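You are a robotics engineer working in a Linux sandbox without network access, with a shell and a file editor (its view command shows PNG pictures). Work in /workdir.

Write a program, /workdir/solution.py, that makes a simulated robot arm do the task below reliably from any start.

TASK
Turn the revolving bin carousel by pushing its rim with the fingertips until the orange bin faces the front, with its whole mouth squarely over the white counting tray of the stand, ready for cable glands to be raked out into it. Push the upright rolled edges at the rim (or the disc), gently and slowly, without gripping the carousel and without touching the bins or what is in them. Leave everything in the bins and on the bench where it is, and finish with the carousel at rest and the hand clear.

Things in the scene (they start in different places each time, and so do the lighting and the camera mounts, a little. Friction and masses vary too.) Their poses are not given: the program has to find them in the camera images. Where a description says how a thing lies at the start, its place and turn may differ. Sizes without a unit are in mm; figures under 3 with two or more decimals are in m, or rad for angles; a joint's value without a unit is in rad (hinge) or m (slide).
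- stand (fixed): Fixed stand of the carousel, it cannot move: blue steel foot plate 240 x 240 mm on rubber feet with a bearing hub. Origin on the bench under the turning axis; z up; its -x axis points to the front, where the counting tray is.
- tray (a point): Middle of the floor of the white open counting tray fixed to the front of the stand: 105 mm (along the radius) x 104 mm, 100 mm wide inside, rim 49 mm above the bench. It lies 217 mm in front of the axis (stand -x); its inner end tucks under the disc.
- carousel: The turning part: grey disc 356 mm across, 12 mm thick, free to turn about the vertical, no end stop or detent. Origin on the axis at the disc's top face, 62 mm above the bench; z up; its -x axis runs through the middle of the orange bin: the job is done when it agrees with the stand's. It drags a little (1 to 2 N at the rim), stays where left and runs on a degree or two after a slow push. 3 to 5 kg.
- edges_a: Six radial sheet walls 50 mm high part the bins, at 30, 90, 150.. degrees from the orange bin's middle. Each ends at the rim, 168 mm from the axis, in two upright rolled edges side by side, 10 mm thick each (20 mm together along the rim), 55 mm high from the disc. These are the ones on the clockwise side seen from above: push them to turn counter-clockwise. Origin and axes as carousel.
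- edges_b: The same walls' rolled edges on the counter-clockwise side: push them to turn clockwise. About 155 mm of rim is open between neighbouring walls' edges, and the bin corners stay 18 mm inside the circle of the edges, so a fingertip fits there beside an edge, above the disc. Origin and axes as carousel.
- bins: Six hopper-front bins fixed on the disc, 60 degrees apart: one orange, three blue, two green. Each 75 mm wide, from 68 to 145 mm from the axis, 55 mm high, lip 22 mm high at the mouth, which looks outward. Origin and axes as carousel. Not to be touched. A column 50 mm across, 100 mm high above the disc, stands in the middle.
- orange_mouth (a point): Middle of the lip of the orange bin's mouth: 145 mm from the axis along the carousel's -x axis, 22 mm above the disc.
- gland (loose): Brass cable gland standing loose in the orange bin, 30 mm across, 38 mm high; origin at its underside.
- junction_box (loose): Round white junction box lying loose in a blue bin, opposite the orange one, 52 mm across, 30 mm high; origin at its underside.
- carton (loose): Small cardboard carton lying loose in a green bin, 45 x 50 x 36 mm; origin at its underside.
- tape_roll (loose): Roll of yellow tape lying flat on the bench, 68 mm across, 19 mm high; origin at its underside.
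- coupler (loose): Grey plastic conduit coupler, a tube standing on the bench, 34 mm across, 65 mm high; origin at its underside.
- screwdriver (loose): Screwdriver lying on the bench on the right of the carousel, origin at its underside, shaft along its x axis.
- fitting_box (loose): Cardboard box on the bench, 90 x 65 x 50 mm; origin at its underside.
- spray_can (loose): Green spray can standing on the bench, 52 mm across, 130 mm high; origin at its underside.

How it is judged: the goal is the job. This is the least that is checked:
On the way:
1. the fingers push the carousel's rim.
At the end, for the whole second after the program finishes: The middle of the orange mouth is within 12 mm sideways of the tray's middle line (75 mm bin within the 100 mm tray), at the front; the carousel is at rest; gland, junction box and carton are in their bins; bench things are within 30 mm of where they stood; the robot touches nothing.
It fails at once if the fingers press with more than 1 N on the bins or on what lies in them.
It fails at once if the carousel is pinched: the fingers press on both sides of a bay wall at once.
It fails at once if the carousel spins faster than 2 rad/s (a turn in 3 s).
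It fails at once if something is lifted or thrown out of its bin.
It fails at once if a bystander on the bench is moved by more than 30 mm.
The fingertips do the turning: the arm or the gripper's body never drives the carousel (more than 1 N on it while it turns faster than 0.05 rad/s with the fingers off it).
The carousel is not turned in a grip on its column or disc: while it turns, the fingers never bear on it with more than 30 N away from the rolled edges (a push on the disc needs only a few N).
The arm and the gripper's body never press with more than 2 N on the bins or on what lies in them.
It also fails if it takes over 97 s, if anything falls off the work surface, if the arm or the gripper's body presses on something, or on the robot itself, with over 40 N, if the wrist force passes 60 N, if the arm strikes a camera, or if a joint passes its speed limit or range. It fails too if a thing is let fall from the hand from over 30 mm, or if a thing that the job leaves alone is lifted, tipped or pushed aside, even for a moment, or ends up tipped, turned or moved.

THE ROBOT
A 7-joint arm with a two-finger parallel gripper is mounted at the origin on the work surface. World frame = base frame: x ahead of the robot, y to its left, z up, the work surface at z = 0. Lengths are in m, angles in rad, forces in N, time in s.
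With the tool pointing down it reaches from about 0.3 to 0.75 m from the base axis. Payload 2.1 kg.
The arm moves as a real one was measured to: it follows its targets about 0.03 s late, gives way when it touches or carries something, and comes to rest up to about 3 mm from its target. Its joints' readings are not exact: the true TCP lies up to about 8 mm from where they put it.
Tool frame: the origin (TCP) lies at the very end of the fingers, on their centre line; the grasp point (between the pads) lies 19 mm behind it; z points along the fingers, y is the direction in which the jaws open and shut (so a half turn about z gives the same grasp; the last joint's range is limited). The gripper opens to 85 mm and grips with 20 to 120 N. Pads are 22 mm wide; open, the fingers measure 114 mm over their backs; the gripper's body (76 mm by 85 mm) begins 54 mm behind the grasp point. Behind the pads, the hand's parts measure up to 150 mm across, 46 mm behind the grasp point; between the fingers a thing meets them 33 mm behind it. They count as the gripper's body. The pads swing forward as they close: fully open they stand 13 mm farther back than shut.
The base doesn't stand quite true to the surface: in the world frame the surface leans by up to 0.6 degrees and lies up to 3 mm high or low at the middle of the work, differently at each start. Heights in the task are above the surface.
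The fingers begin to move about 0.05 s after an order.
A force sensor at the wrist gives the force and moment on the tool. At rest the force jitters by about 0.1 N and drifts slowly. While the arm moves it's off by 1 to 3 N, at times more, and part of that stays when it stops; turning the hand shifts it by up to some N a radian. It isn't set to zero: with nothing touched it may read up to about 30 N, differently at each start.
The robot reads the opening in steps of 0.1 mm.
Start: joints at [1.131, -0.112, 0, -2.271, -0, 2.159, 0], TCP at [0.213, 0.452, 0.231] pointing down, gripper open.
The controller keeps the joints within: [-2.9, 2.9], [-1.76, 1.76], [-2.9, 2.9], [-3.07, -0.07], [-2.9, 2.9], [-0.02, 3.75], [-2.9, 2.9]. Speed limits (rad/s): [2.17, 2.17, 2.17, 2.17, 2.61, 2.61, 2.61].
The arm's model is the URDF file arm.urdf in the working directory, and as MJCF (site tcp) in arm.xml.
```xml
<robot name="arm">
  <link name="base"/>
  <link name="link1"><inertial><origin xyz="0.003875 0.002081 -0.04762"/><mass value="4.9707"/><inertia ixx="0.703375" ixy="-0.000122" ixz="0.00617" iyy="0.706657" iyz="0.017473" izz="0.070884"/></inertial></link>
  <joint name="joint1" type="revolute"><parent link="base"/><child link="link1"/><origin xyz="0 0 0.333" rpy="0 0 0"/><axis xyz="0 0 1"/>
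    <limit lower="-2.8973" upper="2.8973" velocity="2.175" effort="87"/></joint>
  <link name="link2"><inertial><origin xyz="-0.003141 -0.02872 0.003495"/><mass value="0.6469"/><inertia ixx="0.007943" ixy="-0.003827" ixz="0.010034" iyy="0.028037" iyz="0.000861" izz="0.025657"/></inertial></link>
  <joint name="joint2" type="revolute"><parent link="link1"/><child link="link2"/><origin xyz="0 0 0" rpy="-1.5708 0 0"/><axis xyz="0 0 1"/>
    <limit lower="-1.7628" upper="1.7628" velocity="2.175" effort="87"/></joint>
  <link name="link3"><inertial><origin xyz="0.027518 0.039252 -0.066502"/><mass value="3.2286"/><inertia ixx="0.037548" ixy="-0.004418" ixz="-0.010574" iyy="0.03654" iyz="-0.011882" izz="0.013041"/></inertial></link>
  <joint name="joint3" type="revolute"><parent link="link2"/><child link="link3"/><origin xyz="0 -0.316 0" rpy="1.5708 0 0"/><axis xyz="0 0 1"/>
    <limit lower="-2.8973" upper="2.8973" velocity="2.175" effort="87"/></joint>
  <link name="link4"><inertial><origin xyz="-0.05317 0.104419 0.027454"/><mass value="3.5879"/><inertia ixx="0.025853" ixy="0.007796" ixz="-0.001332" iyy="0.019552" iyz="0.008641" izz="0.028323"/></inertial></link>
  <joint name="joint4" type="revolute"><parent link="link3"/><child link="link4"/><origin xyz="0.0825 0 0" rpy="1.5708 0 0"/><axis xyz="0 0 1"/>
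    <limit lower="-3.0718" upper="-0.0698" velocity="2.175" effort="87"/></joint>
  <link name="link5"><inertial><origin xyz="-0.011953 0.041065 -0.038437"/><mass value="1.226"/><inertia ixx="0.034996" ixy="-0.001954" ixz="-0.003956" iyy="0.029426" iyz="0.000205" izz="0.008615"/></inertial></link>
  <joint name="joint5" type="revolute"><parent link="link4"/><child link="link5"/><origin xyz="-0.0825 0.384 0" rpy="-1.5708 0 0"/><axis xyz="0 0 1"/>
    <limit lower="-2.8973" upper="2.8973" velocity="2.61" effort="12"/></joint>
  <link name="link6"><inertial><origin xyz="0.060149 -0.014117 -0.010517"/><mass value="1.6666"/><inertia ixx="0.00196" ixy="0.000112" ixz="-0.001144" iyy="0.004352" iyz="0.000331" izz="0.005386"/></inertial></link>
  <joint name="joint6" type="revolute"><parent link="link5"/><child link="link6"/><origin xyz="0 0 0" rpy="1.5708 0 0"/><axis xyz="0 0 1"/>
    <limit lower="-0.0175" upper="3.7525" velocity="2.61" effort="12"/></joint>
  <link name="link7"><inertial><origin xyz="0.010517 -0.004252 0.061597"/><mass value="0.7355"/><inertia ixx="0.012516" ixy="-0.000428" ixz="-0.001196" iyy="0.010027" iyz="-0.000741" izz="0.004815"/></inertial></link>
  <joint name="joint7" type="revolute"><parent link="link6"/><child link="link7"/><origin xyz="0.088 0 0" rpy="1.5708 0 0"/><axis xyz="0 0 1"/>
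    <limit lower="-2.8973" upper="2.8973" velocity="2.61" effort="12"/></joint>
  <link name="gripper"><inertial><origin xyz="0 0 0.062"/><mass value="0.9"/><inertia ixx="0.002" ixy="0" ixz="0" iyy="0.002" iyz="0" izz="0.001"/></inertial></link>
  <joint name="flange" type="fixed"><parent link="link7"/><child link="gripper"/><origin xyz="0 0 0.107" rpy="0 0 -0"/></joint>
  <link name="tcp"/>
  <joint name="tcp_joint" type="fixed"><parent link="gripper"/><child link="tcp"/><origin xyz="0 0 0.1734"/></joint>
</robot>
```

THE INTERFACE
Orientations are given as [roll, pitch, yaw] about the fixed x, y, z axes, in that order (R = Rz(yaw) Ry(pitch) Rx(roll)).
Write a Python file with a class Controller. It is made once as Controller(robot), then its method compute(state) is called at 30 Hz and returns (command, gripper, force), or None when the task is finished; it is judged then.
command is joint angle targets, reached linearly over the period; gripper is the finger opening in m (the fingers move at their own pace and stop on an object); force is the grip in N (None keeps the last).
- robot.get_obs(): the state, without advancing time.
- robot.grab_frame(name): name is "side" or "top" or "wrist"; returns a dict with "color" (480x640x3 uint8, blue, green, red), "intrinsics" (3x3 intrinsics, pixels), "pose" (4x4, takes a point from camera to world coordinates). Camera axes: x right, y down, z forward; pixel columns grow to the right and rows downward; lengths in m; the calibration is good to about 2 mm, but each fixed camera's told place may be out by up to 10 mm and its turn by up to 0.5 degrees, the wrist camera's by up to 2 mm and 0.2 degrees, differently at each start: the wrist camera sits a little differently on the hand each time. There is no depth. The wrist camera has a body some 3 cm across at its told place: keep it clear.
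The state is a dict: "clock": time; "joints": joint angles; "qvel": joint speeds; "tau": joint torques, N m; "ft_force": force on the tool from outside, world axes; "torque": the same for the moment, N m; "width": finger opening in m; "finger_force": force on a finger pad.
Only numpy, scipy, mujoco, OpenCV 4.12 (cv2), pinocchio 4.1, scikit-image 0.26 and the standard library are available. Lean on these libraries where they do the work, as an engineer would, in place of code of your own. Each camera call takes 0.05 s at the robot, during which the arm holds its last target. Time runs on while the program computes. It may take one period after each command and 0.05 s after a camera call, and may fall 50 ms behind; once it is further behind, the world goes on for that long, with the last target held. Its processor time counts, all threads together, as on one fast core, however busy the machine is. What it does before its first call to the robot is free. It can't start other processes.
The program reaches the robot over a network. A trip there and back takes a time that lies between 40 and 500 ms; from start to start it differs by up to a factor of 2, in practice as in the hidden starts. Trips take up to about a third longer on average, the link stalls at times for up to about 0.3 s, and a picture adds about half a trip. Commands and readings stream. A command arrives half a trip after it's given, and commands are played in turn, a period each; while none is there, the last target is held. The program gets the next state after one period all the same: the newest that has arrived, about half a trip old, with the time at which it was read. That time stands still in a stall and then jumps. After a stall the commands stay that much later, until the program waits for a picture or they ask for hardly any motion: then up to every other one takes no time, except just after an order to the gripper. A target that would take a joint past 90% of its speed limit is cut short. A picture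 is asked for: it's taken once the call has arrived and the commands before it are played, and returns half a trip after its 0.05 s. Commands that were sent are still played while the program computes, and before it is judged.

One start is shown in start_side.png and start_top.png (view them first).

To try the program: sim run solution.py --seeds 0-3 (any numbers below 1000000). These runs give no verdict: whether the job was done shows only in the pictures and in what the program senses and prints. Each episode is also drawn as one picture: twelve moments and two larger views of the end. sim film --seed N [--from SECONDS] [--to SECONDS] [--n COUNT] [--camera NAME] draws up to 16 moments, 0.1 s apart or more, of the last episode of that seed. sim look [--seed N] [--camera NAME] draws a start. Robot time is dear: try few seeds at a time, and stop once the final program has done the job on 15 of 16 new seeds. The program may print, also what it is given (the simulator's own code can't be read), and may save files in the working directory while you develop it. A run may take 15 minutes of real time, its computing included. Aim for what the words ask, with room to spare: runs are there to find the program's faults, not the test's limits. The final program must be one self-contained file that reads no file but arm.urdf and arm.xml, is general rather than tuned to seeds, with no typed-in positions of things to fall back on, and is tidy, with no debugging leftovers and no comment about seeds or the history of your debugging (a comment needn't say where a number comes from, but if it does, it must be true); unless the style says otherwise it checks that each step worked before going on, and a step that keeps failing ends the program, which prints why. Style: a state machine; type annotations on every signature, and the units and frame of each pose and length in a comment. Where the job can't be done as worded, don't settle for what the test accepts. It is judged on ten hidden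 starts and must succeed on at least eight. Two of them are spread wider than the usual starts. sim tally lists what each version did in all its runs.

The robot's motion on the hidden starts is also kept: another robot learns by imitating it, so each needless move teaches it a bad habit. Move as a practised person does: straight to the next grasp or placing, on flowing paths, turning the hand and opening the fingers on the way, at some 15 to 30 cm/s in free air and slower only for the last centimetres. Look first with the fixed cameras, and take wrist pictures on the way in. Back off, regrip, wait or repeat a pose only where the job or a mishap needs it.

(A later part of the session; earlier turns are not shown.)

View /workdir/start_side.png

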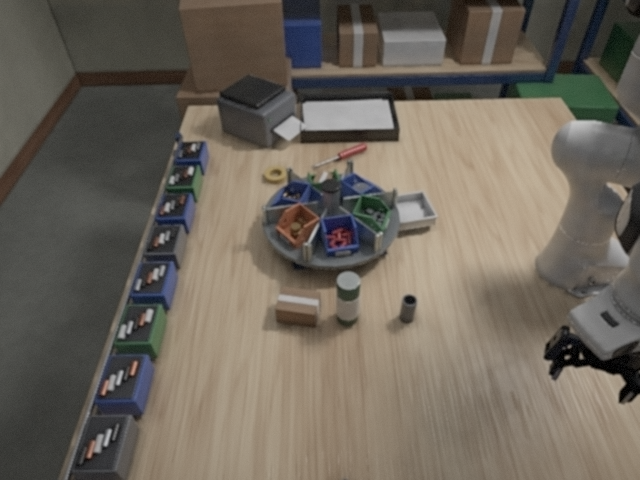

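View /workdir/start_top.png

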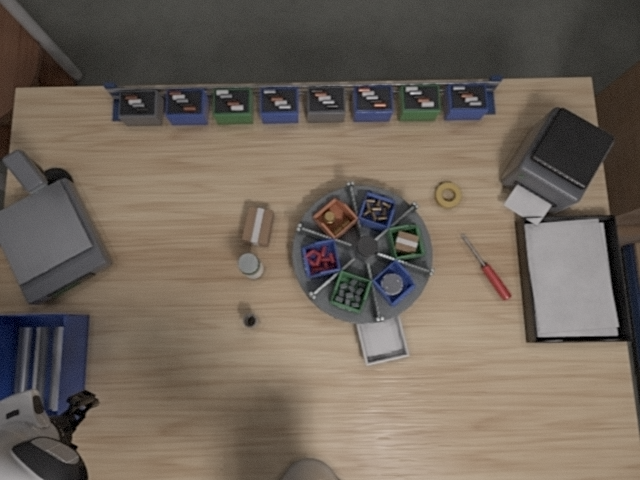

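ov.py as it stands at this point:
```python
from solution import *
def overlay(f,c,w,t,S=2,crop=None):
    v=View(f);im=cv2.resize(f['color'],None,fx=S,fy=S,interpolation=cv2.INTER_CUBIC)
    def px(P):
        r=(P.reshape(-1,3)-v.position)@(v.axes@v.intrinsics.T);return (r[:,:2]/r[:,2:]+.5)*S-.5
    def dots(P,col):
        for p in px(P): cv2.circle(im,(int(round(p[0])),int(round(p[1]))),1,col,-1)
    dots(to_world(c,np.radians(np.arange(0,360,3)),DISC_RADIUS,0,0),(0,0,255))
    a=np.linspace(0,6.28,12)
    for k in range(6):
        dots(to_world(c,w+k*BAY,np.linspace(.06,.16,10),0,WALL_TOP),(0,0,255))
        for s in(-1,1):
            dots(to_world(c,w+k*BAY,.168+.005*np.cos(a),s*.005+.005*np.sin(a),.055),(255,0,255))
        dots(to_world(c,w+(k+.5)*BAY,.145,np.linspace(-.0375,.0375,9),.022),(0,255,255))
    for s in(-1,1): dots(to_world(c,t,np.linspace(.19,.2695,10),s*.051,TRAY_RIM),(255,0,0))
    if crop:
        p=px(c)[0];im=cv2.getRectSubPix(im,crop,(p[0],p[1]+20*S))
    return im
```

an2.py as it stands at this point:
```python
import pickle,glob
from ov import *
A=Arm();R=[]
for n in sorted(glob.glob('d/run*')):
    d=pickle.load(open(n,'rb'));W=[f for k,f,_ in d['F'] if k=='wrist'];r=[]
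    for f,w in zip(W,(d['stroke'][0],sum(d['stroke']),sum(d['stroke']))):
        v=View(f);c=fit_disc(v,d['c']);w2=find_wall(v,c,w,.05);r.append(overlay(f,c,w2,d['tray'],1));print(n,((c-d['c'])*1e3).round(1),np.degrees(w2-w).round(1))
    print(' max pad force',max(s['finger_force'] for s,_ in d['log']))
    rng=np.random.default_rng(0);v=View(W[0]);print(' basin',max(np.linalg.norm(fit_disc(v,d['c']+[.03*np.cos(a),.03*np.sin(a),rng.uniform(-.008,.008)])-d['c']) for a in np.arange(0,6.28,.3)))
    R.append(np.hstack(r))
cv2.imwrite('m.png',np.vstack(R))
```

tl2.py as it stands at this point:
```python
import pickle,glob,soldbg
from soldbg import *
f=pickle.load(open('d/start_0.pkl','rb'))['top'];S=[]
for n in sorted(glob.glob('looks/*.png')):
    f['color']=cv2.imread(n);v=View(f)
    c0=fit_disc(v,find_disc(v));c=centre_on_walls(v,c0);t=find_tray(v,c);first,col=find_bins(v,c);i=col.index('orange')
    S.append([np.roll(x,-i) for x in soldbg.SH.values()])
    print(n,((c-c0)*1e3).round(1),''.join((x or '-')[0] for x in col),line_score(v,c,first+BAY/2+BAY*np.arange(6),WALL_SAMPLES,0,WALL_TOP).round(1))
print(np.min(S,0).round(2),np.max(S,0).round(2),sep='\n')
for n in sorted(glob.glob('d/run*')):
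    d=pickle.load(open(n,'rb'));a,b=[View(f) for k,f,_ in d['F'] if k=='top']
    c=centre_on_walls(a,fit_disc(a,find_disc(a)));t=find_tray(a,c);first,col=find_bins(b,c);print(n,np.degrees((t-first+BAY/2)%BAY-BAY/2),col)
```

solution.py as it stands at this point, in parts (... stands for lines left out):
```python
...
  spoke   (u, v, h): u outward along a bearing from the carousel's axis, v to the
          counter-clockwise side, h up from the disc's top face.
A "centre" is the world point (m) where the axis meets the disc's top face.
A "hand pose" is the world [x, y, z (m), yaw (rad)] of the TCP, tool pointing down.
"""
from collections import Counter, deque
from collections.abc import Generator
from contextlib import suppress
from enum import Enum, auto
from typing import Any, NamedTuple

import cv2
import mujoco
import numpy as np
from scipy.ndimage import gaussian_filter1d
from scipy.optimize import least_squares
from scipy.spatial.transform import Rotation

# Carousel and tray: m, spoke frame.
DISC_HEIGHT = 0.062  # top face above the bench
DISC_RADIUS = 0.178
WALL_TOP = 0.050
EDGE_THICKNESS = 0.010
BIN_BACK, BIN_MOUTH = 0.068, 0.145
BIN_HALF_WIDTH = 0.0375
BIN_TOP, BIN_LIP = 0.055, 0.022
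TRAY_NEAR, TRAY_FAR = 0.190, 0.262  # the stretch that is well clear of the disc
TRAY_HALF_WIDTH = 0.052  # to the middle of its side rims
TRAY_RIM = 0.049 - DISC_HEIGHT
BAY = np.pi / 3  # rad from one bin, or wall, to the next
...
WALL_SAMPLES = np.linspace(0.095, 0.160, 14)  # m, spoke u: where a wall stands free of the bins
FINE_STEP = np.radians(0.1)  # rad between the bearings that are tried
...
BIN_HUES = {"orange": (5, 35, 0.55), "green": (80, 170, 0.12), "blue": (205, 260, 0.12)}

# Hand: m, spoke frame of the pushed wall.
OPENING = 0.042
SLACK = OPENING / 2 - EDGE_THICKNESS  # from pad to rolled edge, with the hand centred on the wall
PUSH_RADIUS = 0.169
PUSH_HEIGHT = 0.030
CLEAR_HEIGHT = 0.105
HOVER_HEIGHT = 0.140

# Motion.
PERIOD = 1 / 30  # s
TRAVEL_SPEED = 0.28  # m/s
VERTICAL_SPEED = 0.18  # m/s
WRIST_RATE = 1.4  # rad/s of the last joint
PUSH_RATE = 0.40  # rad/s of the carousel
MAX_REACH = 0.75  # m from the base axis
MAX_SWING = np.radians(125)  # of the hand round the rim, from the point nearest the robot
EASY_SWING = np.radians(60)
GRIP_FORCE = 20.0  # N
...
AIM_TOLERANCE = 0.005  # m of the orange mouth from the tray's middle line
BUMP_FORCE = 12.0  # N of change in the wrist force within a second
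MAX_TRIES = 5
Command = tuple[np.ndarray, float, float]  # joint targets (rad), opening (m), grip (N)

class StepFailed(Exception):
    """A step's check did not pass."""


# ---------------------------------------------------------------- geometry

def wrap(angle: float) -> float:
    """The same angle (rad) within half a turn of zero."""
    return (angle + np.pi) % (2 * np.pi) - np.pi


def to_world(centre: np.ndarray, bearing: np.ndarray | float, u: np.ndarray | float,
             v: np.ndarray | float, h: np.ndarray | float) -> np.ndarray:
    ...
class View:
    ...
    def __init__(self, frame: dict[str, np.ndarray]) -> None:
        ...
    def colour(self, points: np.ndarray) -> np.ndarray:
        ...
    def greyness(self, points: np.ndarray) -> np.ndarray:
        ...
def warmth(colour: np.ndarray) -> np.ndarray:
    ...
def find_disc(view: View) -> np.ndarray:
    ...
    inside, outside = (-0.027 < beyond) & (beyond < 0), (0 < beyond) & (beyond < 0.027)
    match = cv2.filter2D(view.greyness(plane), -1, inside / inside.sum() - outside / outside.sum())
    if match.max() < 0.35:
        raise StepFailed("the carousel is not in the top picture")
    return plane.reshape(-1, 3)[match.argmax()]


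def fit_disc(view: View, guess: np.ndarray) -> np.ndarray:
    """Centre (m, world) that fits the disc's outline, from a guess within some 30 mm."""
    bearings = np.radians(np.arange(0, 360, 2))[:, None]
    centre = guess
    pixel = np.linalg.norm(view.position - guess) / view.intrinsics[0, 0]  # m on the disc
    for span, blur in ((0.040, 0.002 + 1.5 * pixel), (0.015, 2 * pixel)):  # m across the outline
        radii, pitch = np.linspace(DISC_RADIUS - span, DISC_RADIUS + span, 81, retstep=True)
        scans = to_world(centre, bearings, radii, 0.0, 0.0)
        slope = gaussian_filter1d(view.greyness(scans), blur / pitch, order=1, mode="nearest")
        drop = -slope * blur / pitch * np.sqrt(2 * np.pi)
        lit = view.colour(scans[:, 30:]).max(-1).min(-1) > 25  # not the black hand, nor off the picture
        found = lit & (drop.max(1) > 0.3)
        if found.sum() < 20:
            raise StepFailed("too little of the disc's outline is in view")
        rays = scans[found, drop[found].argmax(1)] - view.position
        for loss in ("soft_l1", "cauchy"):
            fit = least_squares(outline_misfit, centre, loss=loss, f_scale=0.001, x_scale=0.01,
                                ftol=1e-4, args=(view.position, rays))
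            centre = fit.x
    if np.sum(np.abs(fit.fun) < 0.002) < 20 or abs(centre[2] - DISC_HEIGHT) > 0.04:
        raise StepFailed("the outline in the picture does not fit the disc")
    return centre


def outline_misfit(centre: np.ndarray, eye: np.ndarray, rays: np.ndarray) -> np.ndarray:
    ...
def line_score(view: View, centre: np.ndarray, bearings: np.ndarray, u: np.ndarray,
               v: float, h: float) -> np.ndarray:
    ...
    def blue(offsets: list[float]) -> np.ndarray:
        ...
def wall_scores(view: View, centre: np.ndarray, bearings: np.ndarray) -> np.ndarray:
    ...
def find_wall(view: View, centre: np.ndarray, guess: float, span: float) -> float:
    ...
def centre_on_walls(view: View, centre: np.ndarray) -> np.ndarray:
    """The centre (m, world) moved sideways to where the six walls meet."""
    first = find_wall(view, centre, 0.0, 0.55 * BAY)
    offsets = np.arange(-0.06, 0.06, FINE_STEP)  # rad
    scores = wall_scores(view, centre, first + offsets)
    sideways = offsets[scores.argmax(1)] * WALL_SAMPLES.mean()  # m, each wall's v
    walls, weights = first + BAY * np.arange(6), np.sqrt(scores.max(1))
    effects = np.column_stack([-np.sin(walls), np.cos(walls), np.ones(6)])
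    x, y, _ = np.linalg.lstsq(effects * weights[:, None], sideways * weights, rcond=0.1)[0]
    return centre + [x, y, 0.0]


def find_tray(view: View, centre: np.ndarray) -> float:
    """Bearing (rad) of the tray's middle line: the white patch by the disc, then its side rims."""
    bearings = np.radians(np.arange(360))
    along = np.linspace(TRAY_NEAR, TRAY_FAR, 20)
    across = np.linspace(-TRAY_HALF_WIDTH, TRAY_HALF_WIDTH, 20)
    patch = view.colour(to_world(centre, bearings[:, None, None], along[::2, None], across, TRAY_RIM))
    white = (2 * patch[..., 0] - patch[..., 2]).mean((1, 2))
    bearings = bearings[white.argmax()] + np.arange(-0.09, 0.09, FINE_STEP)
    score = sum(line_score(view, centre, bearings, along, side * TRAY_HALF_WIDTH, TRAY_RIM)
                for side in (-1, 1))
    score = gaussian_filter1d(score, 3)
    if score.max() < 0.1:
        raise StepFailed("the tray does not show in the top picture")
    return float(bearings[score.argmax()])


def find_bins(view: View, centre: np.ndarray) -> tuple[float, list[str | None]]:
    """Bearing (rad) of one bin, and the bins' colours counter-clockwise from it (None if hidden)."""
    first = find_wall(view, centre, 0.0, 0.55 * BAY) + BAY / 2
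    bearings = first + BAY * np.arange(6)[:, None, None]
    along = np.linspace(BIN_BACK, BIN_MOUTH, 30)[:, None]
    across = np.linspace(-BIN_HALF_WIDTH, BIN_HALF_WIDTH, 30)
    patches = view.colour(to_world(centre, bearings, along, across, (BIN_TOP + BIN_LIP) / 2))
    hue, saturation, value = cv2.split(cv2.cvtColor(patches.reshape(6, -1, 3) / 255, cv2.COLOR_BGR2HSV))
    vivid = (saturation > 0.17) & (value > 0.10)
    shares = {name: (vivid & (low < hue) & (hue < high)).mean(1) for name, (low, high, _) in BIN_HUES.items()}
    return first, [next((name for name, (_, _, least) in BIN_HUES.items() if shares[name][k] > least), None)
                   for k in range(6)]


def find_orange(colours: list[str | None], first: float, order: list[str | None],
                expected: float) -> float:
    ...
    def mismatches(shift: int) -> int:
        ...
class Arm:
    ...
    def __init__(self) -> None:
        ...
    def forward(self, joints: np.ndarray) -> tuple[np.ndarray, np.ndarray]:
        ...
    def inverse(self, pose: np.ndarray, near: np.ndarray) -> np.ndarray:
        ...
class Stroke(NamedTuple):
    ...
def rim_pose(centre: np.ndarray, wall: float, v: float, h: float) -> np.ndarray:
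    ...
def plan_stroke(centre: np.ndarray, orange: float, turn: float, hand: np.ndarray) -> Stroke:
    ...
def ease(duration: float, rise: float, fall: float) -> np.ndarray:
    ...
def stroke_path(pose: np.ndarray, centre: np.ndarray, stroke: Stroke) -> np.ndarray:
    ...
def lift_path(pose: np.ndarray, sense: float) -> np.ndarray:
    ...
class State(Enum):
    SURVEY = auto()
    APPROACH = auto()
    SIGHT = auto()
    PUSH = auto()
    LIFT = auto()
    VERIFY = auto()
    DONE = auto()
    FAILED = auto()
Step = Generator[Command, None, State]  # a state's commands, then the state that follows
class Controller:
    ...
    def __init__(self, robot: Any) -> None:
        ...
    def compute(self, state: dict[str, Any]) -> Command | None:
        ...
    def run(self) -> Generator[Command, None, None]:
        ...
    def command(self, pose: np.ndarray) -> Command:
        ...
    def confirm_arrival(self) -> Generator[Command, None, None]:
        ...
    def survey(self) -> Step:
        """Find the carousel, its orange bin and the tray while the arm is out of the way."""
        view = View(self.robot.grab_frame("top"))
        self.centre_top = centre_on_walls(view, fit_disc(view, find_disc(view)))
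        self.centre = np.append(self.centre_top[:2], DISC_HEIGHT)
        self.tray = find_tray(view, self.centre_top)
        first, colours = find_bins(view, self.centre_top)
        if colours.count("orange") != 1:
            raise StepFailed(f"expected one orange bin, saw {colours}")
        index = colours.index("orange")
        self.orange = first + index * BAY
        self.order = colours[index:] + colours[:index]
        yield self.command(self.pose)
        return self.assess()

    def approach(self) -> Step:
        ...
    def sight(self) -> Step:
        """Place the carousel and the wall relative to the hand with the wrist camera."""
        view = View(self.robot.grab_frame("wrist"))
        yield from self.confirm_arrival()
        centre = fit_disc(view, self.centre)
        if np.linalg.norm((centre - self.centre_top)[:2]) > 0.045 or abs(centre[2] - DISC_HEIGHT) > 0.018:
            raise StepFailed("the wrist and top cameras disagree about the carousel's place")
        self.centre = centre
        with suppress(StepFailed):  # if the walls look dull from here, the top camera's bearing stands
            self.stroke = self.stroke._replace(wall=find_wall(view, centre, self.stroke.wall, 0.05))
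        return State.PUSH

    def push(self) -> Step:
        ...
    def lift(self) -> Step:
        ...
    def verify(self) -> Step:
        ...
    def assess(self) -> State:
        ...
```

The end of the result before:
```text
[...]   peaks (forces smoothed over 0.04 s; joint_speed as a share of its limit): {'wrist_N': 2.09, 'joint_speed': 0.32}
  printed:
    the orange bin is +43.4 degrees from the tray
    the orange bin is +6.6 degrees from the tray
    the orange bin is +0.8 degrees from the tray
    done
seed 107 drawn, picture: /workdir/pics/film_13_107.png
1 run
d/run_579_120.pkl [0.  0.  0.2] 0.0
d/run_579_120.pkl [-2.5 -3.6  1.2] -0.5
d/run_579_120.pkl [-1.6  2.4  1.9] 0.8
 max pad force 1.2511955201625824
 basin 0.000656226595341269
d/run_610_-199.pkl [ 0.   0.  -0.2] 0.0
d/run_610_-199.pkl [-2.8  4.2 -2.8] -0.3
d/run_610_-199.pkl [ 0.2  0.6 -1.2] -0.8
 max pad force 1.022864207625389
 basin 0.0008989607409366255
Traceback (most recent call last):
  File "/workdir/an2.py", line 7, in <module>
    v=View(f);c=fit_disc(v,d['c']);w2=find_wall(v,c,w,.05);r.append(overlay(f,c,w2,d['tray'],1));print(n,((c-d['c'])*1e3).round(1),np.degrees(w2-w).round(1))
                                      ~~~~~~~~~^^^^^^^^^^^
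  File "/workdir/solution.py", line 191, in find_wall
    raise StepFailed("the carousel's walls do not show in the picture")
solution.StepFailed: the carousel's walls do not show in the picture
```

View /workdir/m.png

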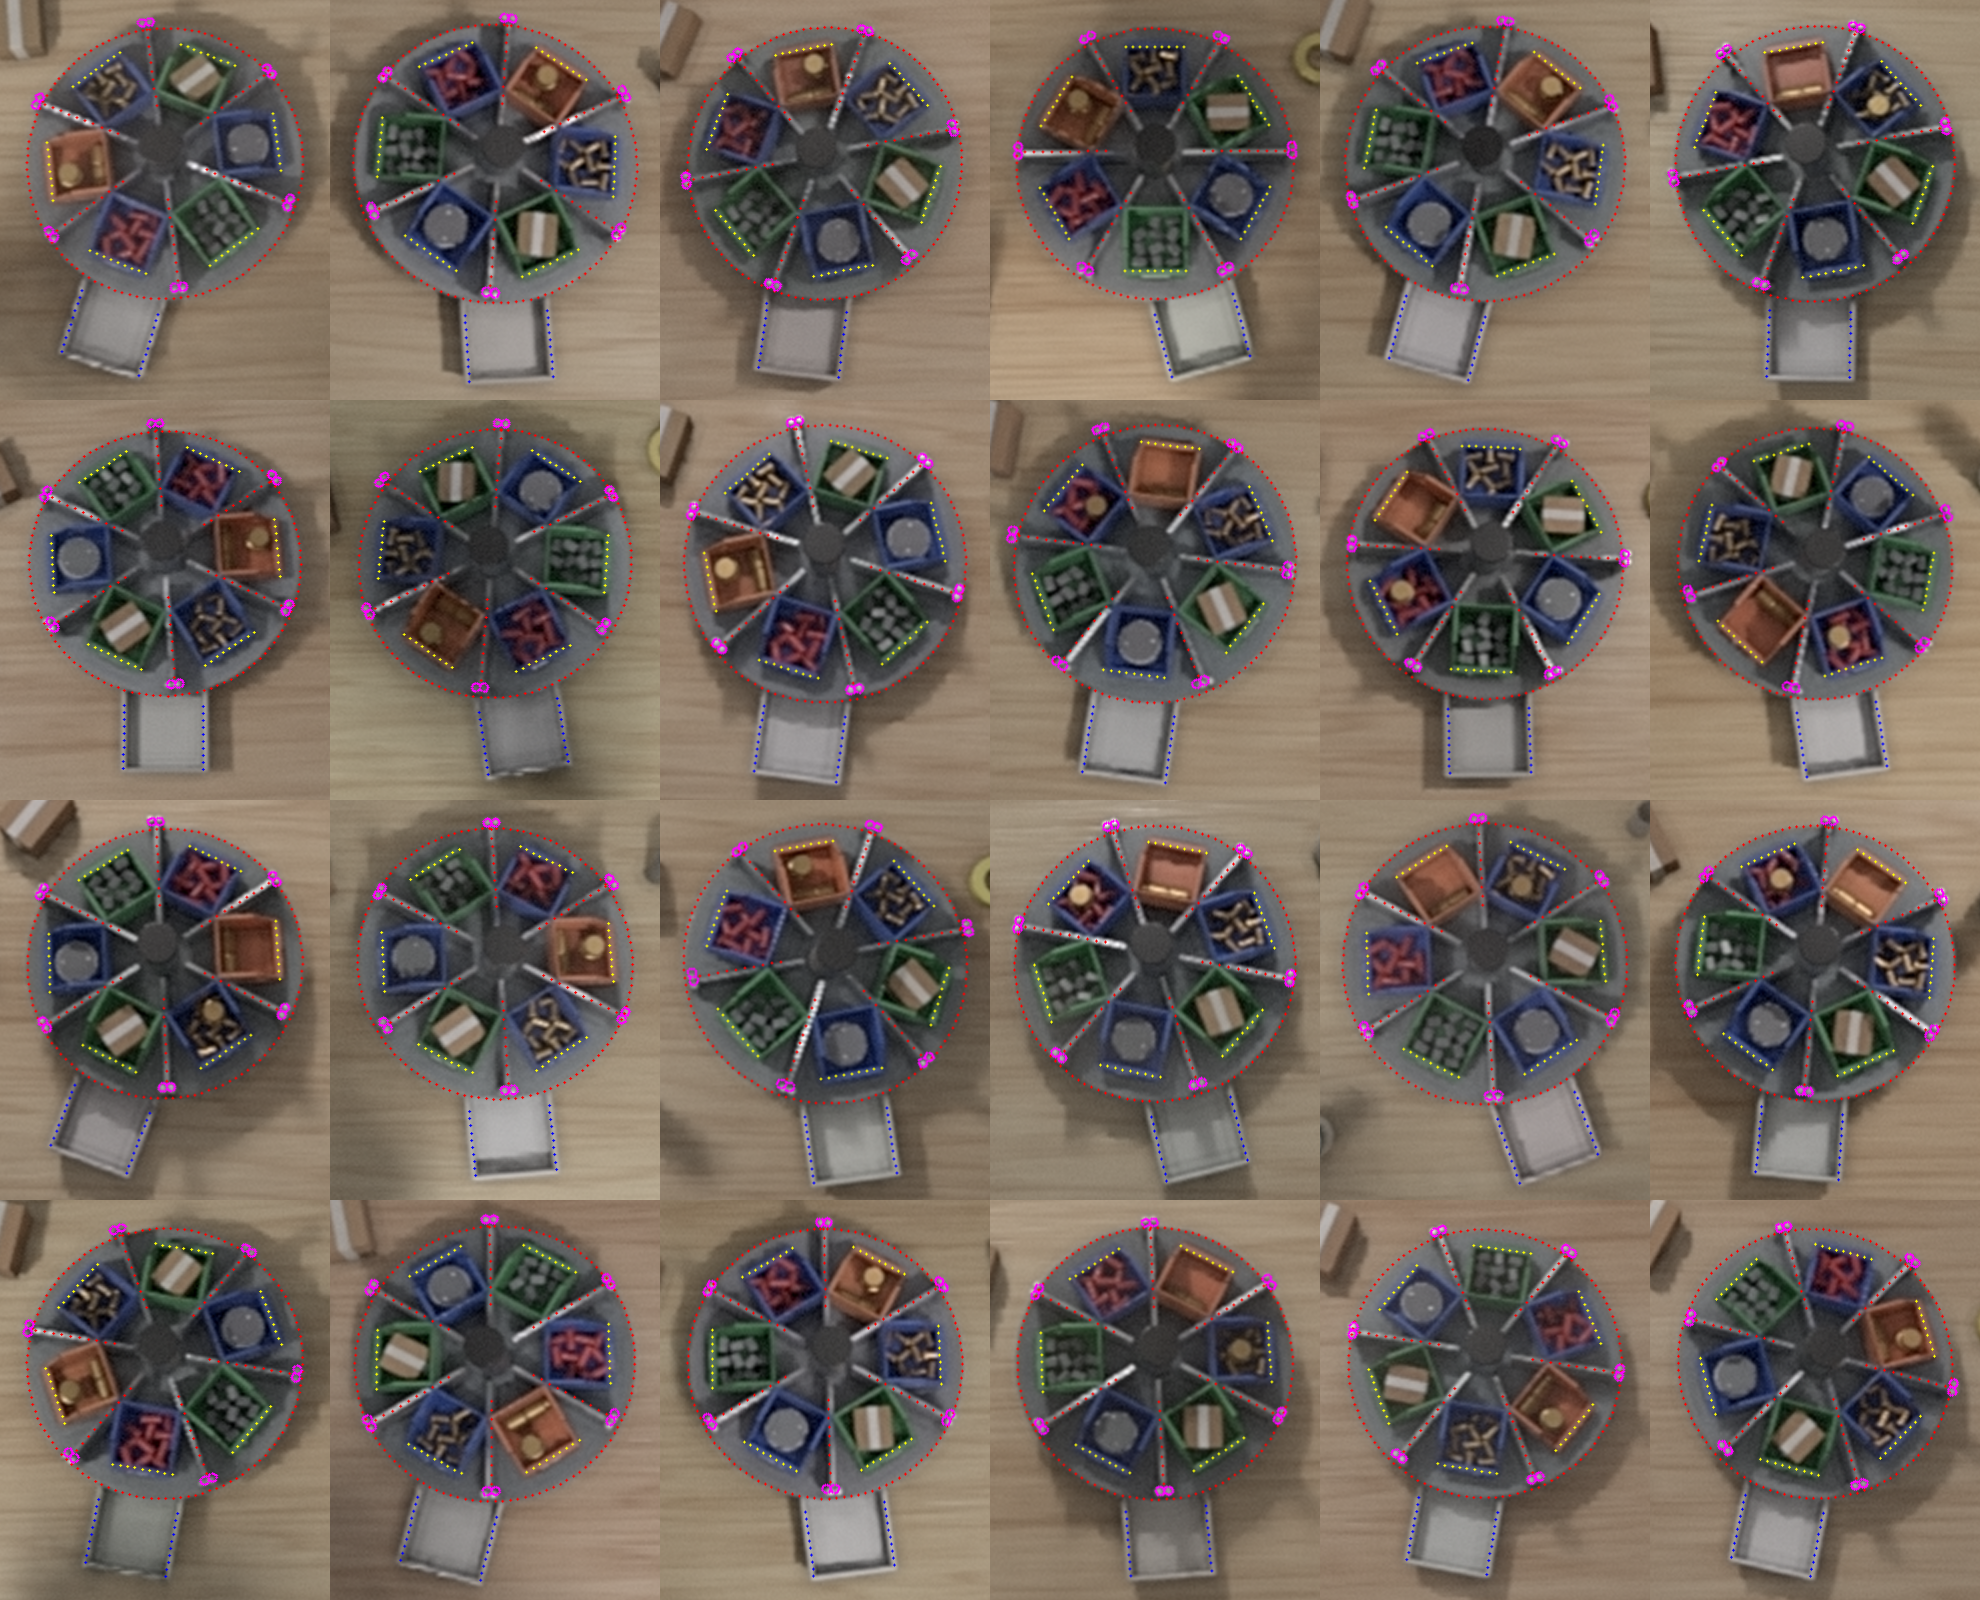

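```bash
cd /workdir; cat > an2.py <<'E'
import pickle,glob
from ov import *
np.set_printoptions(precision=1,suppress=True,linewidth=150)
A=Arm();R=[]
for n in sorted(glob.glob('d/run*')):
    d=pickle.load(open(n,'rb'));W=[f for k,f,_ in d['F'] if k=='wrist'];r=[]
    for f in W:
        v=View(f);c=fit_disc(v,d['c']);w2=find_wall(v,c,np.pi,.55*BAY);r.append(overlay(f,c,w2,d['tray'],1.5)[240:]);print(n,((c-d['c'])*1e3).round(1),np.degrees(w2).round(1),wall_scores(v,c,np.array([w2])).ravel())
    R.append(np.hstack(r[:2]))
    if '633' in n:
      print(np.degrees(d['tray']))
      for st,p in d['log'][40::6]:
        x=A.forward(st['joints'])[0];r=x-d['c'];print(round(st['clock'],2),np.array([np.hypot(*r[:2])*1e3,r[2]*1e3,np.degrees(np.arctan2(r[1],r[0]))%360]),(x-p[:3])*1e3,round(st['width'],4),round(st['finger_force'],2))
cv2.imwrite('m.png',np.vstack(R))
E
python an2.py
```

View /workdir/m.png

```text
d/run_579_120.pkl [0.  0.  0.2] 204.4 [0.  0.  0.  0.  1.  0.3]
d/run_579_120.pkl [-2.5 -3.6  1.2] 203.4 [0.  0.7 0.  0.  0.  0. ]
d/run_579_120.pkl [-1.6  2.4  1.9] 204.7 [0.6 0.  0.  0.  0.1 0.5]
d/run_610_-199.pkl [ 0.   0.  -0.2] 184.4 [0.9 0.4 0.  0.  0.  0.1]
d/run_610_-199.pkl [-2.8  4.2 -2.8] 204.0 [0.  0.  0.  0.  0.8 0.1]
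d/run_610_-199.pkl [ 0.2  0.6 -1.2] 203.5 [0.5 0.  0.  0.  0.1 0.4]
d/run_633_49.pkl [-2.3  3.7  4.7] 181.1 [0.1 0.  0.  0.  0.1 0.9]
d/run_633_49.pkl [0.  0.  0.1] 203.4 [0.9 0.1 0.  0.  0.  0. ]
d/run_633_49.pkl [-0.6 -0.5 -0.9] 204.9 [0.8 0.  0.  0.  0.  0. ]
d/run_633_49.pkl [ 0.4  2.5 -0.5] 205.4 [0.5 0.1 0.  0.  0.  0.3]
176.6433798438226
1.53 [318.5 151.  131.8] [-30.4  20.4   2.4] 0.042 0.0
1.73 [263.9 147.  129.7] [-29.9  20.1   2.2] 0.042 0.0
1.93 [211.6 142.6 126.3] [-19.3  12.5   0.7] 0.042 0.0
2.13 [180.3 140.2 123.3] [-4.7  2.  -0.8] 0.042 0.0
2.49 [175.5 140.2 122.3] [-0.2  0.1  0.6] 0.042 0.0
2.69 [175.4 137.7 122.4] [-2.7 -0.3 19.4] 0.042 0.0
2.89 [174.1 108.1 121.8] [-2.1 -0.5 25.5] 0.042 0.0
3.09 [173.4  70.3 121.4] [-0.6 -0.3 17.1] 0.042 0.0
3.29 [173.4  45.8 121.5] [-0.6 -0.4  7.9] 0.042 0.0
3.49 [173.3  35.  121.4] [0.7 0.4 0.2] 0.042 0.0
3.69 [173.3  34.1 121.7] [ 2.6  1.5 -0.7] 0.042 0.0
3.89 [173.4  34.3 123. ] [ 4.   2.3 -0.6] 0.042 0.0
4.09 [174.   34.2 125. ] [ 5.1  4.  -0.6] 0.042 0.0
4.29 [173.8  34.4 127.4] [ 7.4  6.1 -0.4] 0.042 1.0
4.49 [173.8  34.4 131.3] [ 7.3  7.  -0.4] 0.042 0.68
4.69 [173.7  34.4 135.4] [ 7.3  8.1 -0.4] 0.042 0.76
4.89 [173.7  34.4 140. ] [ 6.5  8.6 -0.4] 0.042 0.71
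5.09 [173.6  34.4 144.4] [ 5.7  9.1 -0.5] 0.042 0.72
5.29 [173.5  34.3 148.9] [ 4.9  9.5 -0.5] 0.042 0.72
5.49 [173.4  34.3 153.4] [ 4.1  9.8 -0.5] 0.042 0.73
5.69 [173.3  34.3 157.9] [ 3.2 10.1 -0.6] 0.042 0.73
5.89 [173.1  34.2 162.4] [ 2.3 10.3 -0.6] 0.042 0.73
6.09 [173.   34.2 166.9] [ 1.3 10.5 -0.7] 0.042 0.7
6.29 [172.9  34.1 171.4] [ 0.3 10.6 -0.7] 0.042 0.73
6.49 [172.8  34.1 176. ] [-0.7 10.6 -0.8] 0.042 0.79
6.69 [172.6  34.  180.5] [-1.6 10.6 -0.8] 0.042 0.74
6.89 [172.4  34.  185. ] [-2.6 10.4 -0.9] 0.042 0.79
7.09 [172.4  34.3 189.5] [-3.8 10.2 -0.6] 0.042 0.68
7.29 [172.3  34.5 193.9] [-4.8  9.8 -0.3] 0.042 0.77
7.49 [172.1  34.4 198.3] [-5.1  8.1 -0.4] 0.042 0.69
7.69 [171.6  34.3 202. ] [-4.5  6.1 -0.5] 0.042 0.61
7.89 [171.2  34.3 204.8] [-3.6  4.1 -0.5] 0.042 0.54
8.09 [170.9  34.3 206.5] [-2.6  2.3 -0.5] 0.042 0.49
8.29 [170.8  34.3 207.3] [-1.9  1.1 -0.5] 0.042 0.47
8.49 [170.8  34.3 207.4] [-1.5  0.2 -0.5] 0.042 0.47
8.69 [170.5  34.4 207.3] [ 0.9 -4.  -3.8] 0.042 0.0
8.89 [168.6  39.6 205.9] [  1.   -0.  -21.2] 0.042 0.0
9.09 [168.9  70.2 205.7] [  0.6   0.2 -23.2] 0.042 0.0
9.29 [169.5 102.  205.6] [-0.1  0.3 -3.8] 0.042 0.0
9.65 [170.  105.6 205.5] [-0.5 -0.1 -2.2] 0.042 0.0
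9.85 [169.5 108.5 205.5] [  1.7  -3.7 -16.7] 0.042 0.0
10.05 [169.4 132.9 203.8] [ 1.4 -2.5 -9.7] 0.042 0.0
10.25 [170.4 144.9 202.7] [-0.6 -0.4  0.1] 0.042 0.0
10.59 [170.6 144.  202.6] [-1.4  0.3 11.6] 0.042 0.0
10.79 [170.8 124.1 202.6] [-2.4  1.3 25.8] 0.042 0.0
10.99 [170.2  86.1 203.1] [-1.5  0.5 22.2] 0.042 0.0
11.19 [170.3  54.  203.1] [-1.6  0.4 14. ] 0.042 0.0
11.39 [169.8  34.4 203.2] [-1.1  0.7  3.7] 0.042 0.0
11.59 [169.5  29.9 203.3] [-1.3  1.7 -0.1] 0.042 0.0
11.79 [170.   30.  203.8] [-2.3  2.9 -0. ] 0.042 0.0
11.99 [170.1  30.2 204.9] [-2.6  3.5  0.2] 0.042 0.0
12.19 [170.1  29.9 206.4] [-2.5  3.4 -0.1] 0.042 0.0
12.39 [169.8  29.9 207.6] [-2.2  3.2 -0.1] 0.042 0.0
12.59 [169.8  29.9 208.6] [-1.7  2.3 -0.1] 0.042 0.49
12.76 [169.8  29.9 209.1] [-1.3  1.4 -0.1] 0.042 0.42
12.99 [169.8  29.9 209.1] [-0.7  0.1 -0.1] 0.042 0.45
13.19 [169.8  29.9 209.1] [ 1.6 -4.5 -5.6] 0.042 0.43
13.39 [168.8  30.8 208.2] [  1.2  -1.7 -30.8] 0.042 0.0
13.59 [168.4  52.8 207.5] [  0.6   0.3 -41.5] 0.042 0.0
13.79 [168.6  90.3 207.4] [  0.4   0.3 -15.5] 0.042 0.0
d/run_684_80.pkl [ 0.1  0.  -0.3] 194.1 [1.  0.  0.  0.  0.  0.1]
d/run_684_80.pkl [-4.8  4.9 -3.4] 166.7 [0.1 0.  0.  0.  0.  0.7]
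d/run_684_80.pkl [0.6 0.3 0.1] 166.2 [0.4 0.5 0.  0.  0.  0.2]
```

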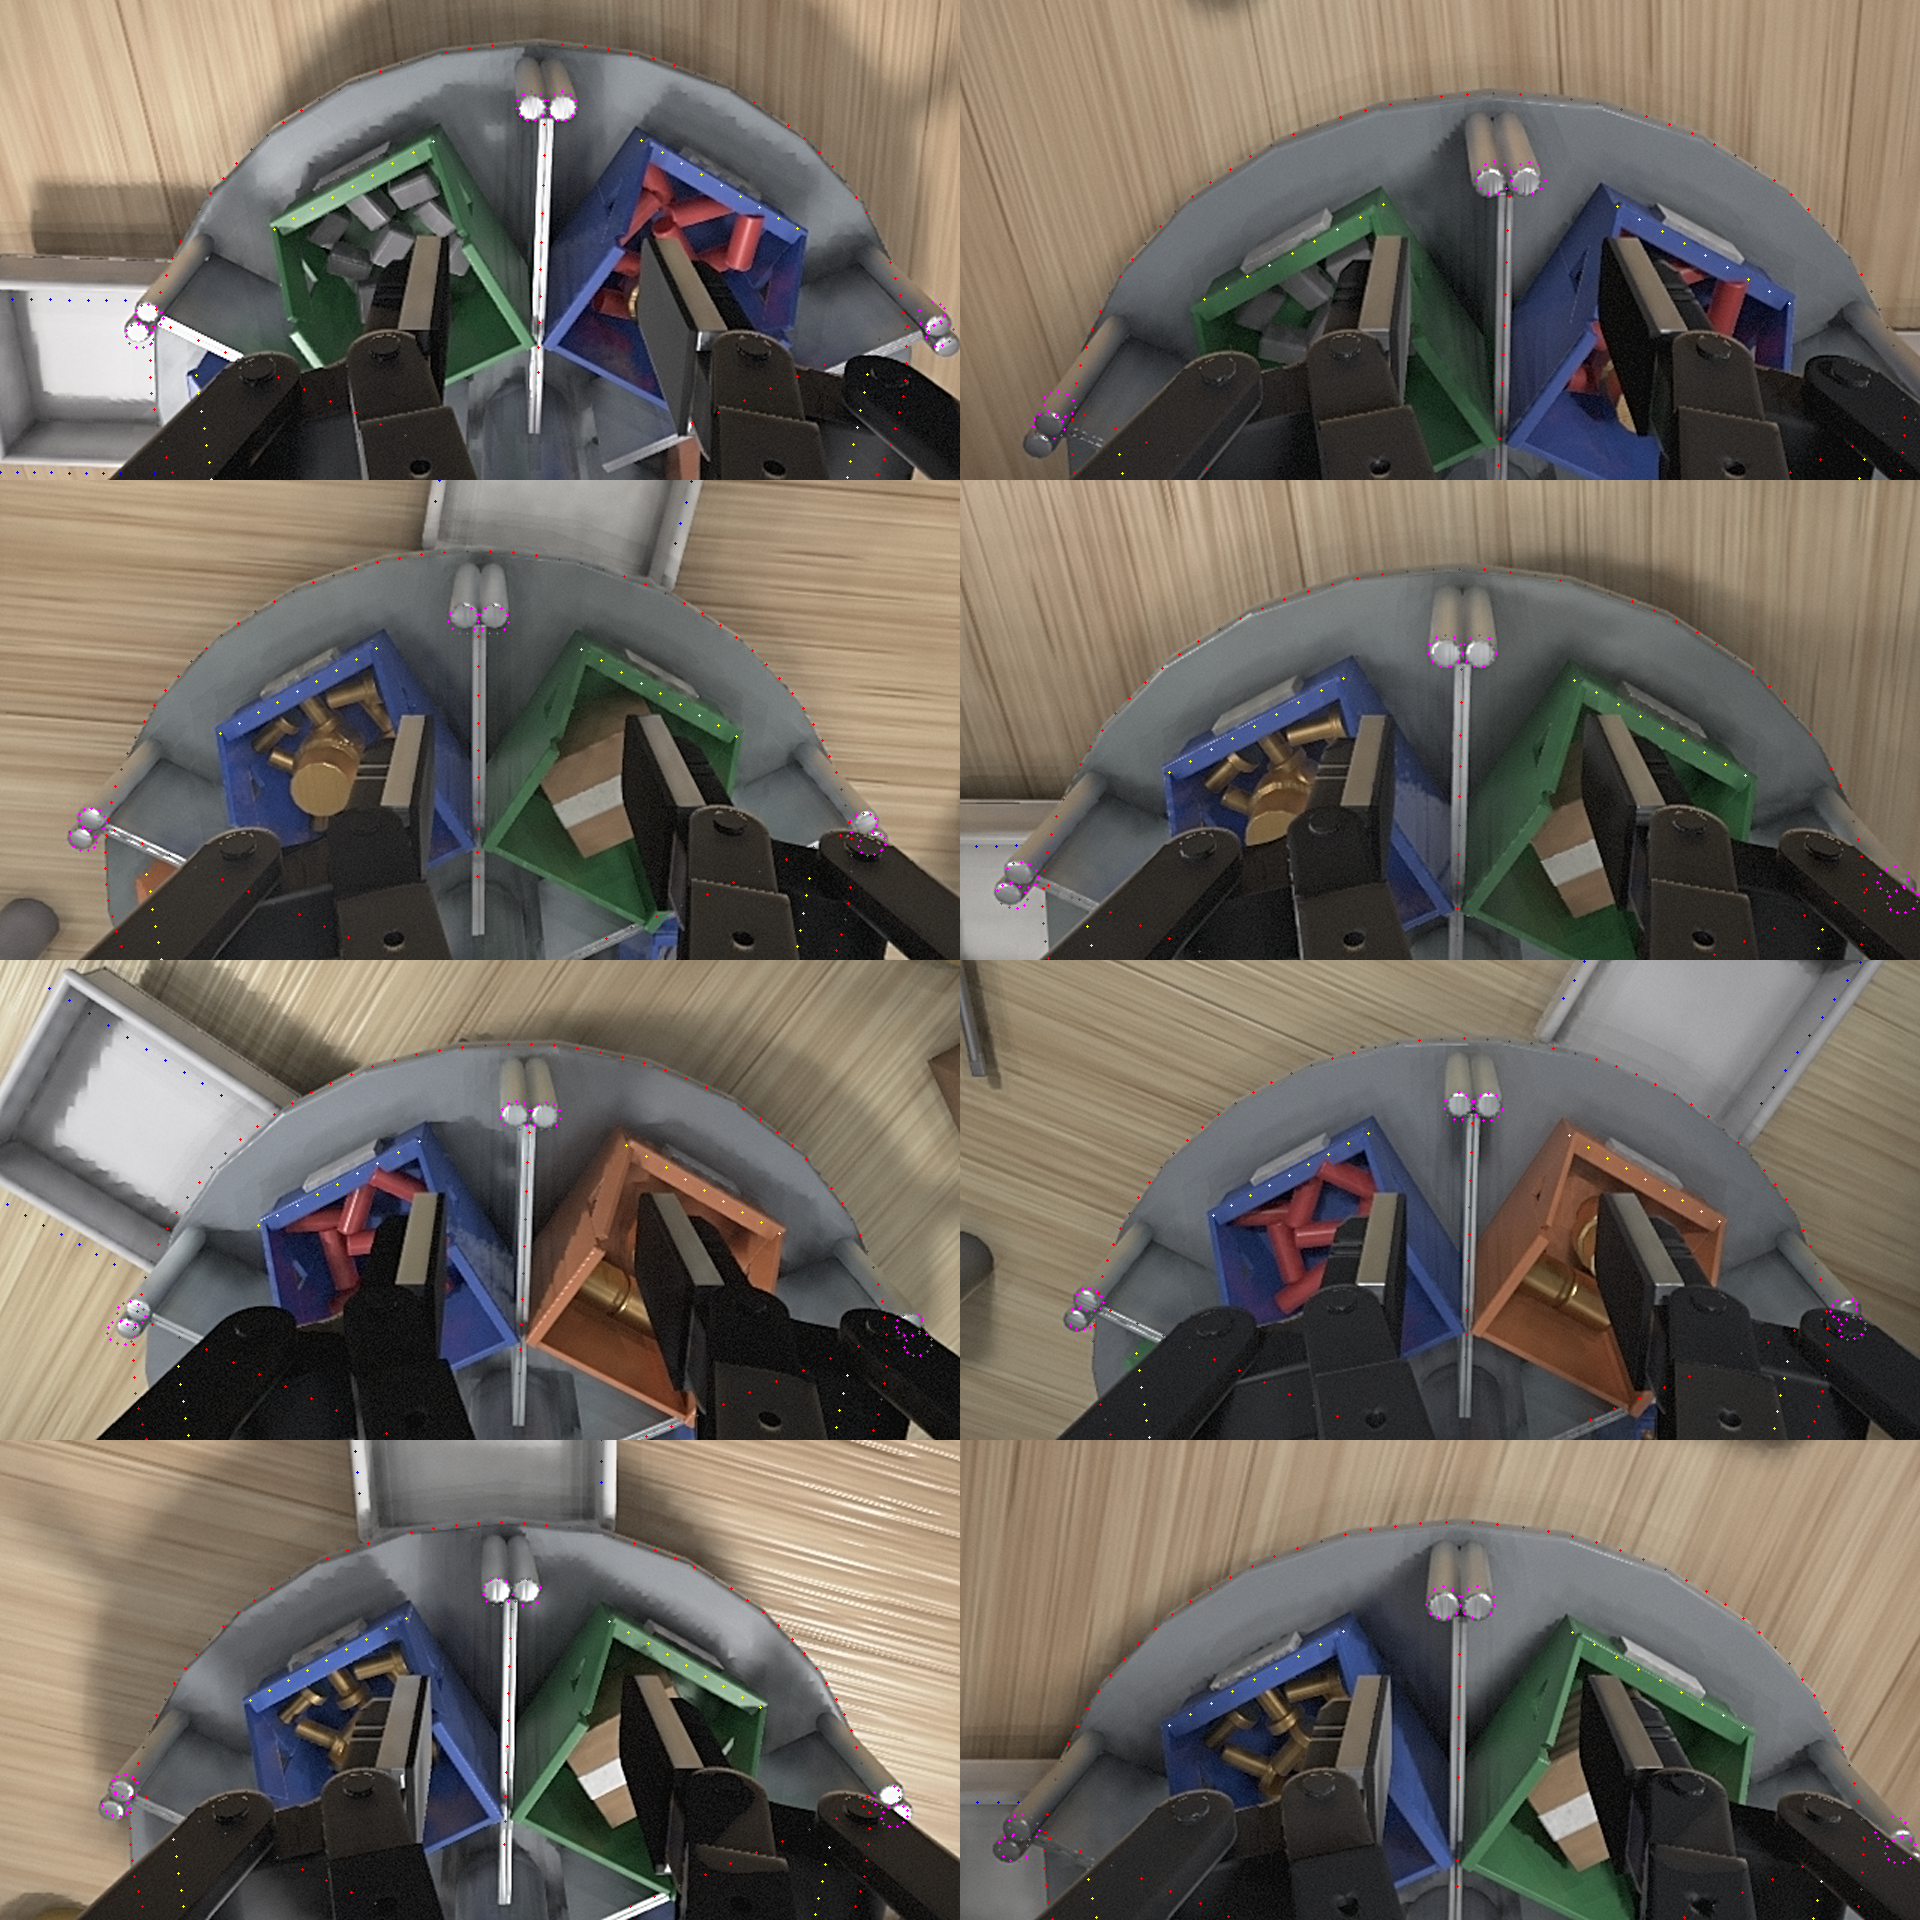

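```bash
cd /workdir; cp solution.py sol_v1.py; python - <<'E'
s=open('solution.py').read()
a=s.index('def fit_disc(');b=s.index('def find_tray(')
s=s[:a]+'''def trace_rim(view: View, centre: np.ndarray, span: float) -> tuple[np.ndarray, np.ndarray]:
    """World points (m) on the disc's outline, sought within span (m) of it, and their weights.

    Where the camera sees the disc's side, the change of colour may be at its upper or
    lower edge, so those points are put half way down and count for less.
    """
    bearings = np.radians(np.arange(0, 360, 2))[:, None]
    eye = view.position - centre
    overhang = np.maximum(eye[0] * np.cos(bearings) + eye[1] * np.sin(bearings) - DISC_RADIUS, 0)
    side = DISC_THICKNESS * overhang / eye[2]  # m, how wide the disc's side looks
    radii, pitch = np.linspace(DISC_RADIUS - span, DISC_RADIUS + span, 81, retstep=True)
    scans = to_world(centre, bearings, radii, 0.0, -DISC_THICKNESS / 2 * (side > 0))
    blur = (span / 20 + 1.5 * np.linalg.norm(eye) / view.intrinsics[0, 0]) / pitch
    slope = gaussian_filter1d(view.greyness(scans), blur, order=1, mode="nearest")
    drop = -slope * blur * np.sqrt(2 * np.pi)
    lit = view.colour(scans[:, 30:]).max(-1).min(-1) > 25  # not the black hand, nor off the picture
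    found = lit & (drop.max(1) > 0.3)
    if found.sum() < 20:
        raise StepFailed("too little of the disc's outline is in view")
    return scans[found, drop[found].argmax(1)], 1 / (1 + side[found, 0] / 0.002)


def line_contrast(view: View, centre: np.ndarray, bearing: np.ndarray, u: np.ndarray,
                  v: np.ndarray | float, h: float) -> np.ndarray:
    """0 to 1: how plainly a thin bright line runs along u, at spoke points (m) and bearings (rad)."""
    def blue(*offsets: float) -> np.ndarray:
        return np.mean([view.colour(to_world(centre, bearing, u, v + dv, h))[..., 0] for dv in offsets], 0)

    line = blue(-0.001, 0.0, 0.001)
    flanks = np.maximum(blue(-0.005, -0.003), blue(0.003, 0.005))
    return np.tanh(3 * np.maximum(line - flanks, 0) / (line + 20))


def find_wall(view: View, centre: np.ndarray) -> float:
    """Bearing (rad) of one of the walls round a centre (m, world), from their shiny tops."""
    bearings = np.arange(0, BAY, FINE_STEP)
    walls = (bearings + BAY * np.arange(6)[:, None])[..., None]
    score = line_contrast(view, centre, walls, WALL_SAMPLES, 0.0, WALL_TOP).mean(2).sum(0)
    score = gaussian_filter1d(score, 3, mode="wrap")
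    if score.max() < 0.15 + np.median(score):
        raise StepFailed("the carousel's walls do not show in the picture")
    return float(bearings[score.argmax()])


def trace_walls(view: View, centre: np.ndarray, wall: float) -> np.ndarray:
    """World points (m) on the walls' tops, given the rough centre (m) and bearing (rad) of one."""
    walls = wall + BAY * np.arange(6)[:, None]
    across = np.linspace(-0.010, 0.010, 81)  # m
    contrast = line_contrast(view, centre, walls[..., None], WALL_SAMPLES[:, None], across, WALL_TOP)
    contrast = gaussian_filter(contrast, (0, 0.7, 3))
    points = to_world(centre, walls, WALL_SAMPLES, across[contrast.argmax(2)], WALL_TOP)
    return points[contrast.max(2) > 0.2]


def fit_carousel(view: View, centre: np.ndarray, wall: float | None = None) -> tuple[np.ndarray, float]:
    """Centre (m, world) and wall bearing (rad) that fit the disc's outline and the walls.

    The centre given may be 30 mm out, and the bearing, if there is one, two degrees.
    """
    def misfit(guess: np.ndarray, rim: np.ndarray, weights: np.ndarray, tops: np.ndarray) -> np.ndarray:
        def seen(points: np.ndarray) -> np.ndarray:
            """The points slid along their rays to the guessed height, as x + iy (m) from the axis."""
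            rays = points - view.position
            return (points + rays * (guess[2] - centre[2]) / rays[:, 2:] - guess[:3]) @ [1, 1j, 0]

        rim_misses = weights * (np.abs(seen(rim)) - DISC_RADIUS)
        wall_misses = np.abs(seen(tops)) * wrap(6 * (np.angle(seen(tops)) - guess[3])) / 6
        priors = [0.1 * (guess[2] - DISC_HEIGHT), 0.01 * (guess[3] - bearing)]
        return np.concatenate([rim_misses, 1.5 * wall_misses, priors])

    bearing = wall or 0.0
    for span, with_walls in ((0.040, False), (0.015, False), (0.012, True)):
        if with_walls and wall is None:
            bearing = find_wall(view, centre)
        tops = trace_walls(view, centre, bearing) if with_walls else np.empty((0, 3))
        rim, weights = trace_rim(view, centre, span)
        guess = np.append(centre, bearing)
        for loss in ("soft_l1", "cauchy"):
            fit = least_squares(misfit, guess, loss=loss, f_scale=0.001, x_scale=[0.01, 0.01, 0.01, 0.06],
                                ftol=1e-4, args=(rim, weights, tops))
            guess = fit.x
        centre, bearing = guess[:3], float(guess[3])
    if np.sum(np.abs(fit.fun[:len(rim)]) < 0.002) < 20 or abs(centre[2] - DISC_HEIGHT) > 0.04:
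        raise StepFailed("the outline in the picture does not fit the disc")
    return centre, bearing


'''+s[b:]
s=s.replace("""sum(line_score(view, centre, bearings, along, side * TRAY_HALF_WIDTH, TRAY_RIM)
                for side in (-1, 1))""","""sum(line_contrast(view, centre, bearings[:, None], along, v, TRAY_RIM).mean(1)
                for v in (-TRAY_HALF_WIDTH, TRAY_HALF_WIDTH))""")
s=s.replace("find_wall(view, centre, 0.0, 0.55 * BAY)","find_wall(view, centre)")
s=s.replace("self.centre_top = centre_on_walls(view, fit_disc(view, find_disc(view)))","self.centre_top, _ = fit_carousel(view, find_disc(view))")
s=s.replace("centre = fit_disc(view, self.centre)","centre, wall = fit_carousel(view, self.centre, self.stroke.wall)")
a=s.index("        with suppress(");b=s.index("        return State.PUSH")
s=s[:a]+"        self.stroke = self.stroke._replace(wall=wall)\n"+s[b:]
s=s.replace("from contextlib import suppress\n","").replace("import gaussian_filter1d","import gaussian_filter, gaussian_filter1d").replace("WALL_TOP = ","DISC_THICKNESS = 0.012\nWALL_TOP = ")
s=s.replace("def wrap(angle: float) -> float:","def wrap(angle: np.ndarray | float) -> np.ndarray | float:").replace("HOVER_HEIGHT = 0.140","HOVER_HEIGHT = 0.155")
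open('solution.py','w').write(s)
E
cat > an3.py <<'E'
import pickle,glob,time,sol_v1 as O
from ov import *
np.set_printoptions(precision=1,suppress=True,linewidth=150)
R=[]
for n in sorted(glob.glob('d/run*')+glob.glob('d/hover*')):
    d=pickle.load(open(n,'rb'))
    if 'run' in n: W=[f for k,f,_ in d['F'] if k=='wrist'];T=d['F'][0][1]
    else: W=[d[i]['wrist'] for i in(1,2,5)];T=d[0]['top']
    t0=time.process_time();v=View(T);ct,w=fit_carousel(v,find_disc(v));t=find_tray(v,ct);find_bins(v,ct);dt=time.process_time()-t0
    print(n,ct*1e3,O.centre_on_walls(v,O.fit_disc(v,ct))*1e3,np.degrees([w,t]),round(dt,2));r=[];c0=np.r_[ct[:2],.062]
    for f in W:
        v=View(f);c,w2=fit_carousel(v,c0);r.append(overlay(f,c,w2,t,1.5)[240:])
        b=max(np.linalg.norm(fit_carousel(v,c+[.03*np.cos(a),.03*np.sin(a),.006*np.sin(5*a)],w2+.03*np.cos(3*a))[0]-c) for a in np.arange(0,6.28,.3))
        print('   new',c*1e3,'old',O.fit_disc(v,c0)*1e3,np.degrees(w2).round(1),'basin',round(b*1e3,1))
    if 'run' in n:R.append(np.hstack(r[:2]))
cv2.imwrite('m3.png',np.vstack(R))
f=pickle.load(open('d/start_0.pkl','rb'))['top'];E=[]
for n in sorted(glob.glob('looks/*.png')):
    f['color']=cv2.imread(n);v=View(f);c,_=fit_carousel(v,find_disc(v));first,col=find_bins(v,c);assert col.count('orange')==1 and None not in col
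    c1=O.centre_on_walls(v,O.fit_disc(v,c));f1,k1=O.find_bins(v,c1)
    E.append([*(c-c1)*1e3,np.degrees(wrap(find_tray(v,c)-first-BAY*col.index('orange')-O.find_tray(v,c1)+f1+BAY*k1.index('orange')))])
print(np.abs(E).max(0))
E
python an3.py
```

View /workdir/m3.png

```text
d/hover_219_163.pkl [571.2   5.8  57.7] [571.6   5.8  58.2] [  8.9 163. ] 0.14
   new [573.2   3.8  62. ] old [572.3   3.5  61.6] 8.7 basin 0.1
   new [572.6   3.2  62. ] old [571.7   3.   61.3] 8.7 basin 0.1
   new [572.3   4.2  60.4] old [571.9   4.3  60.9] 9.2 basin 0.1
d/hover_269_183.pkl [634.1 -76.7  51. ] [634.1 -76.4  52.7] [ 58. 183.] 0.12
   new [638.7 -75.1  64.2] old [637.6 -76.   65.5] 57.6 basin 3.5
Traceback (most recent call last):
  File "/workdir/an3.py", line 13, in <module>
    b=max(np.linalg.norm(fit_carousel(v,c+[.03*np.cos(a),.03*np.sin(a),.006*np.sin(5*a)],w2+.03*np.cos(3*a))[0]-c) for a in np.arange(0,6.28,.3))
  File "/workdir/an3.py", line 13, in <genexpr>
    b=max(np.linalg.norm(fit_carousel(v,c+[.03*np.cos(a),.03*np.sin(a),.006*np.sin(5*a)],w2+.03*np.cos(3*a))[0]-c) for a in np.arange(0,6.28,.3))
                         ~~~~~~~~~~~~^^^^^^^^^^^^^^^^^^^^^^^^^^^^^^^^^^^^^^^^^^^^^^^^^^^^^^^^^^^^^^^^^^^^^^^
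  File "/workdir/solution.py", line 219, in fit_carousel
    raise StepFailed("the outline in the picture does not fit the disc")
solution.StepFailed: the outline in the picture does not fit the disc
```

```text
The path /workdir/m3.png does not exist. Please provide a valid path.
```

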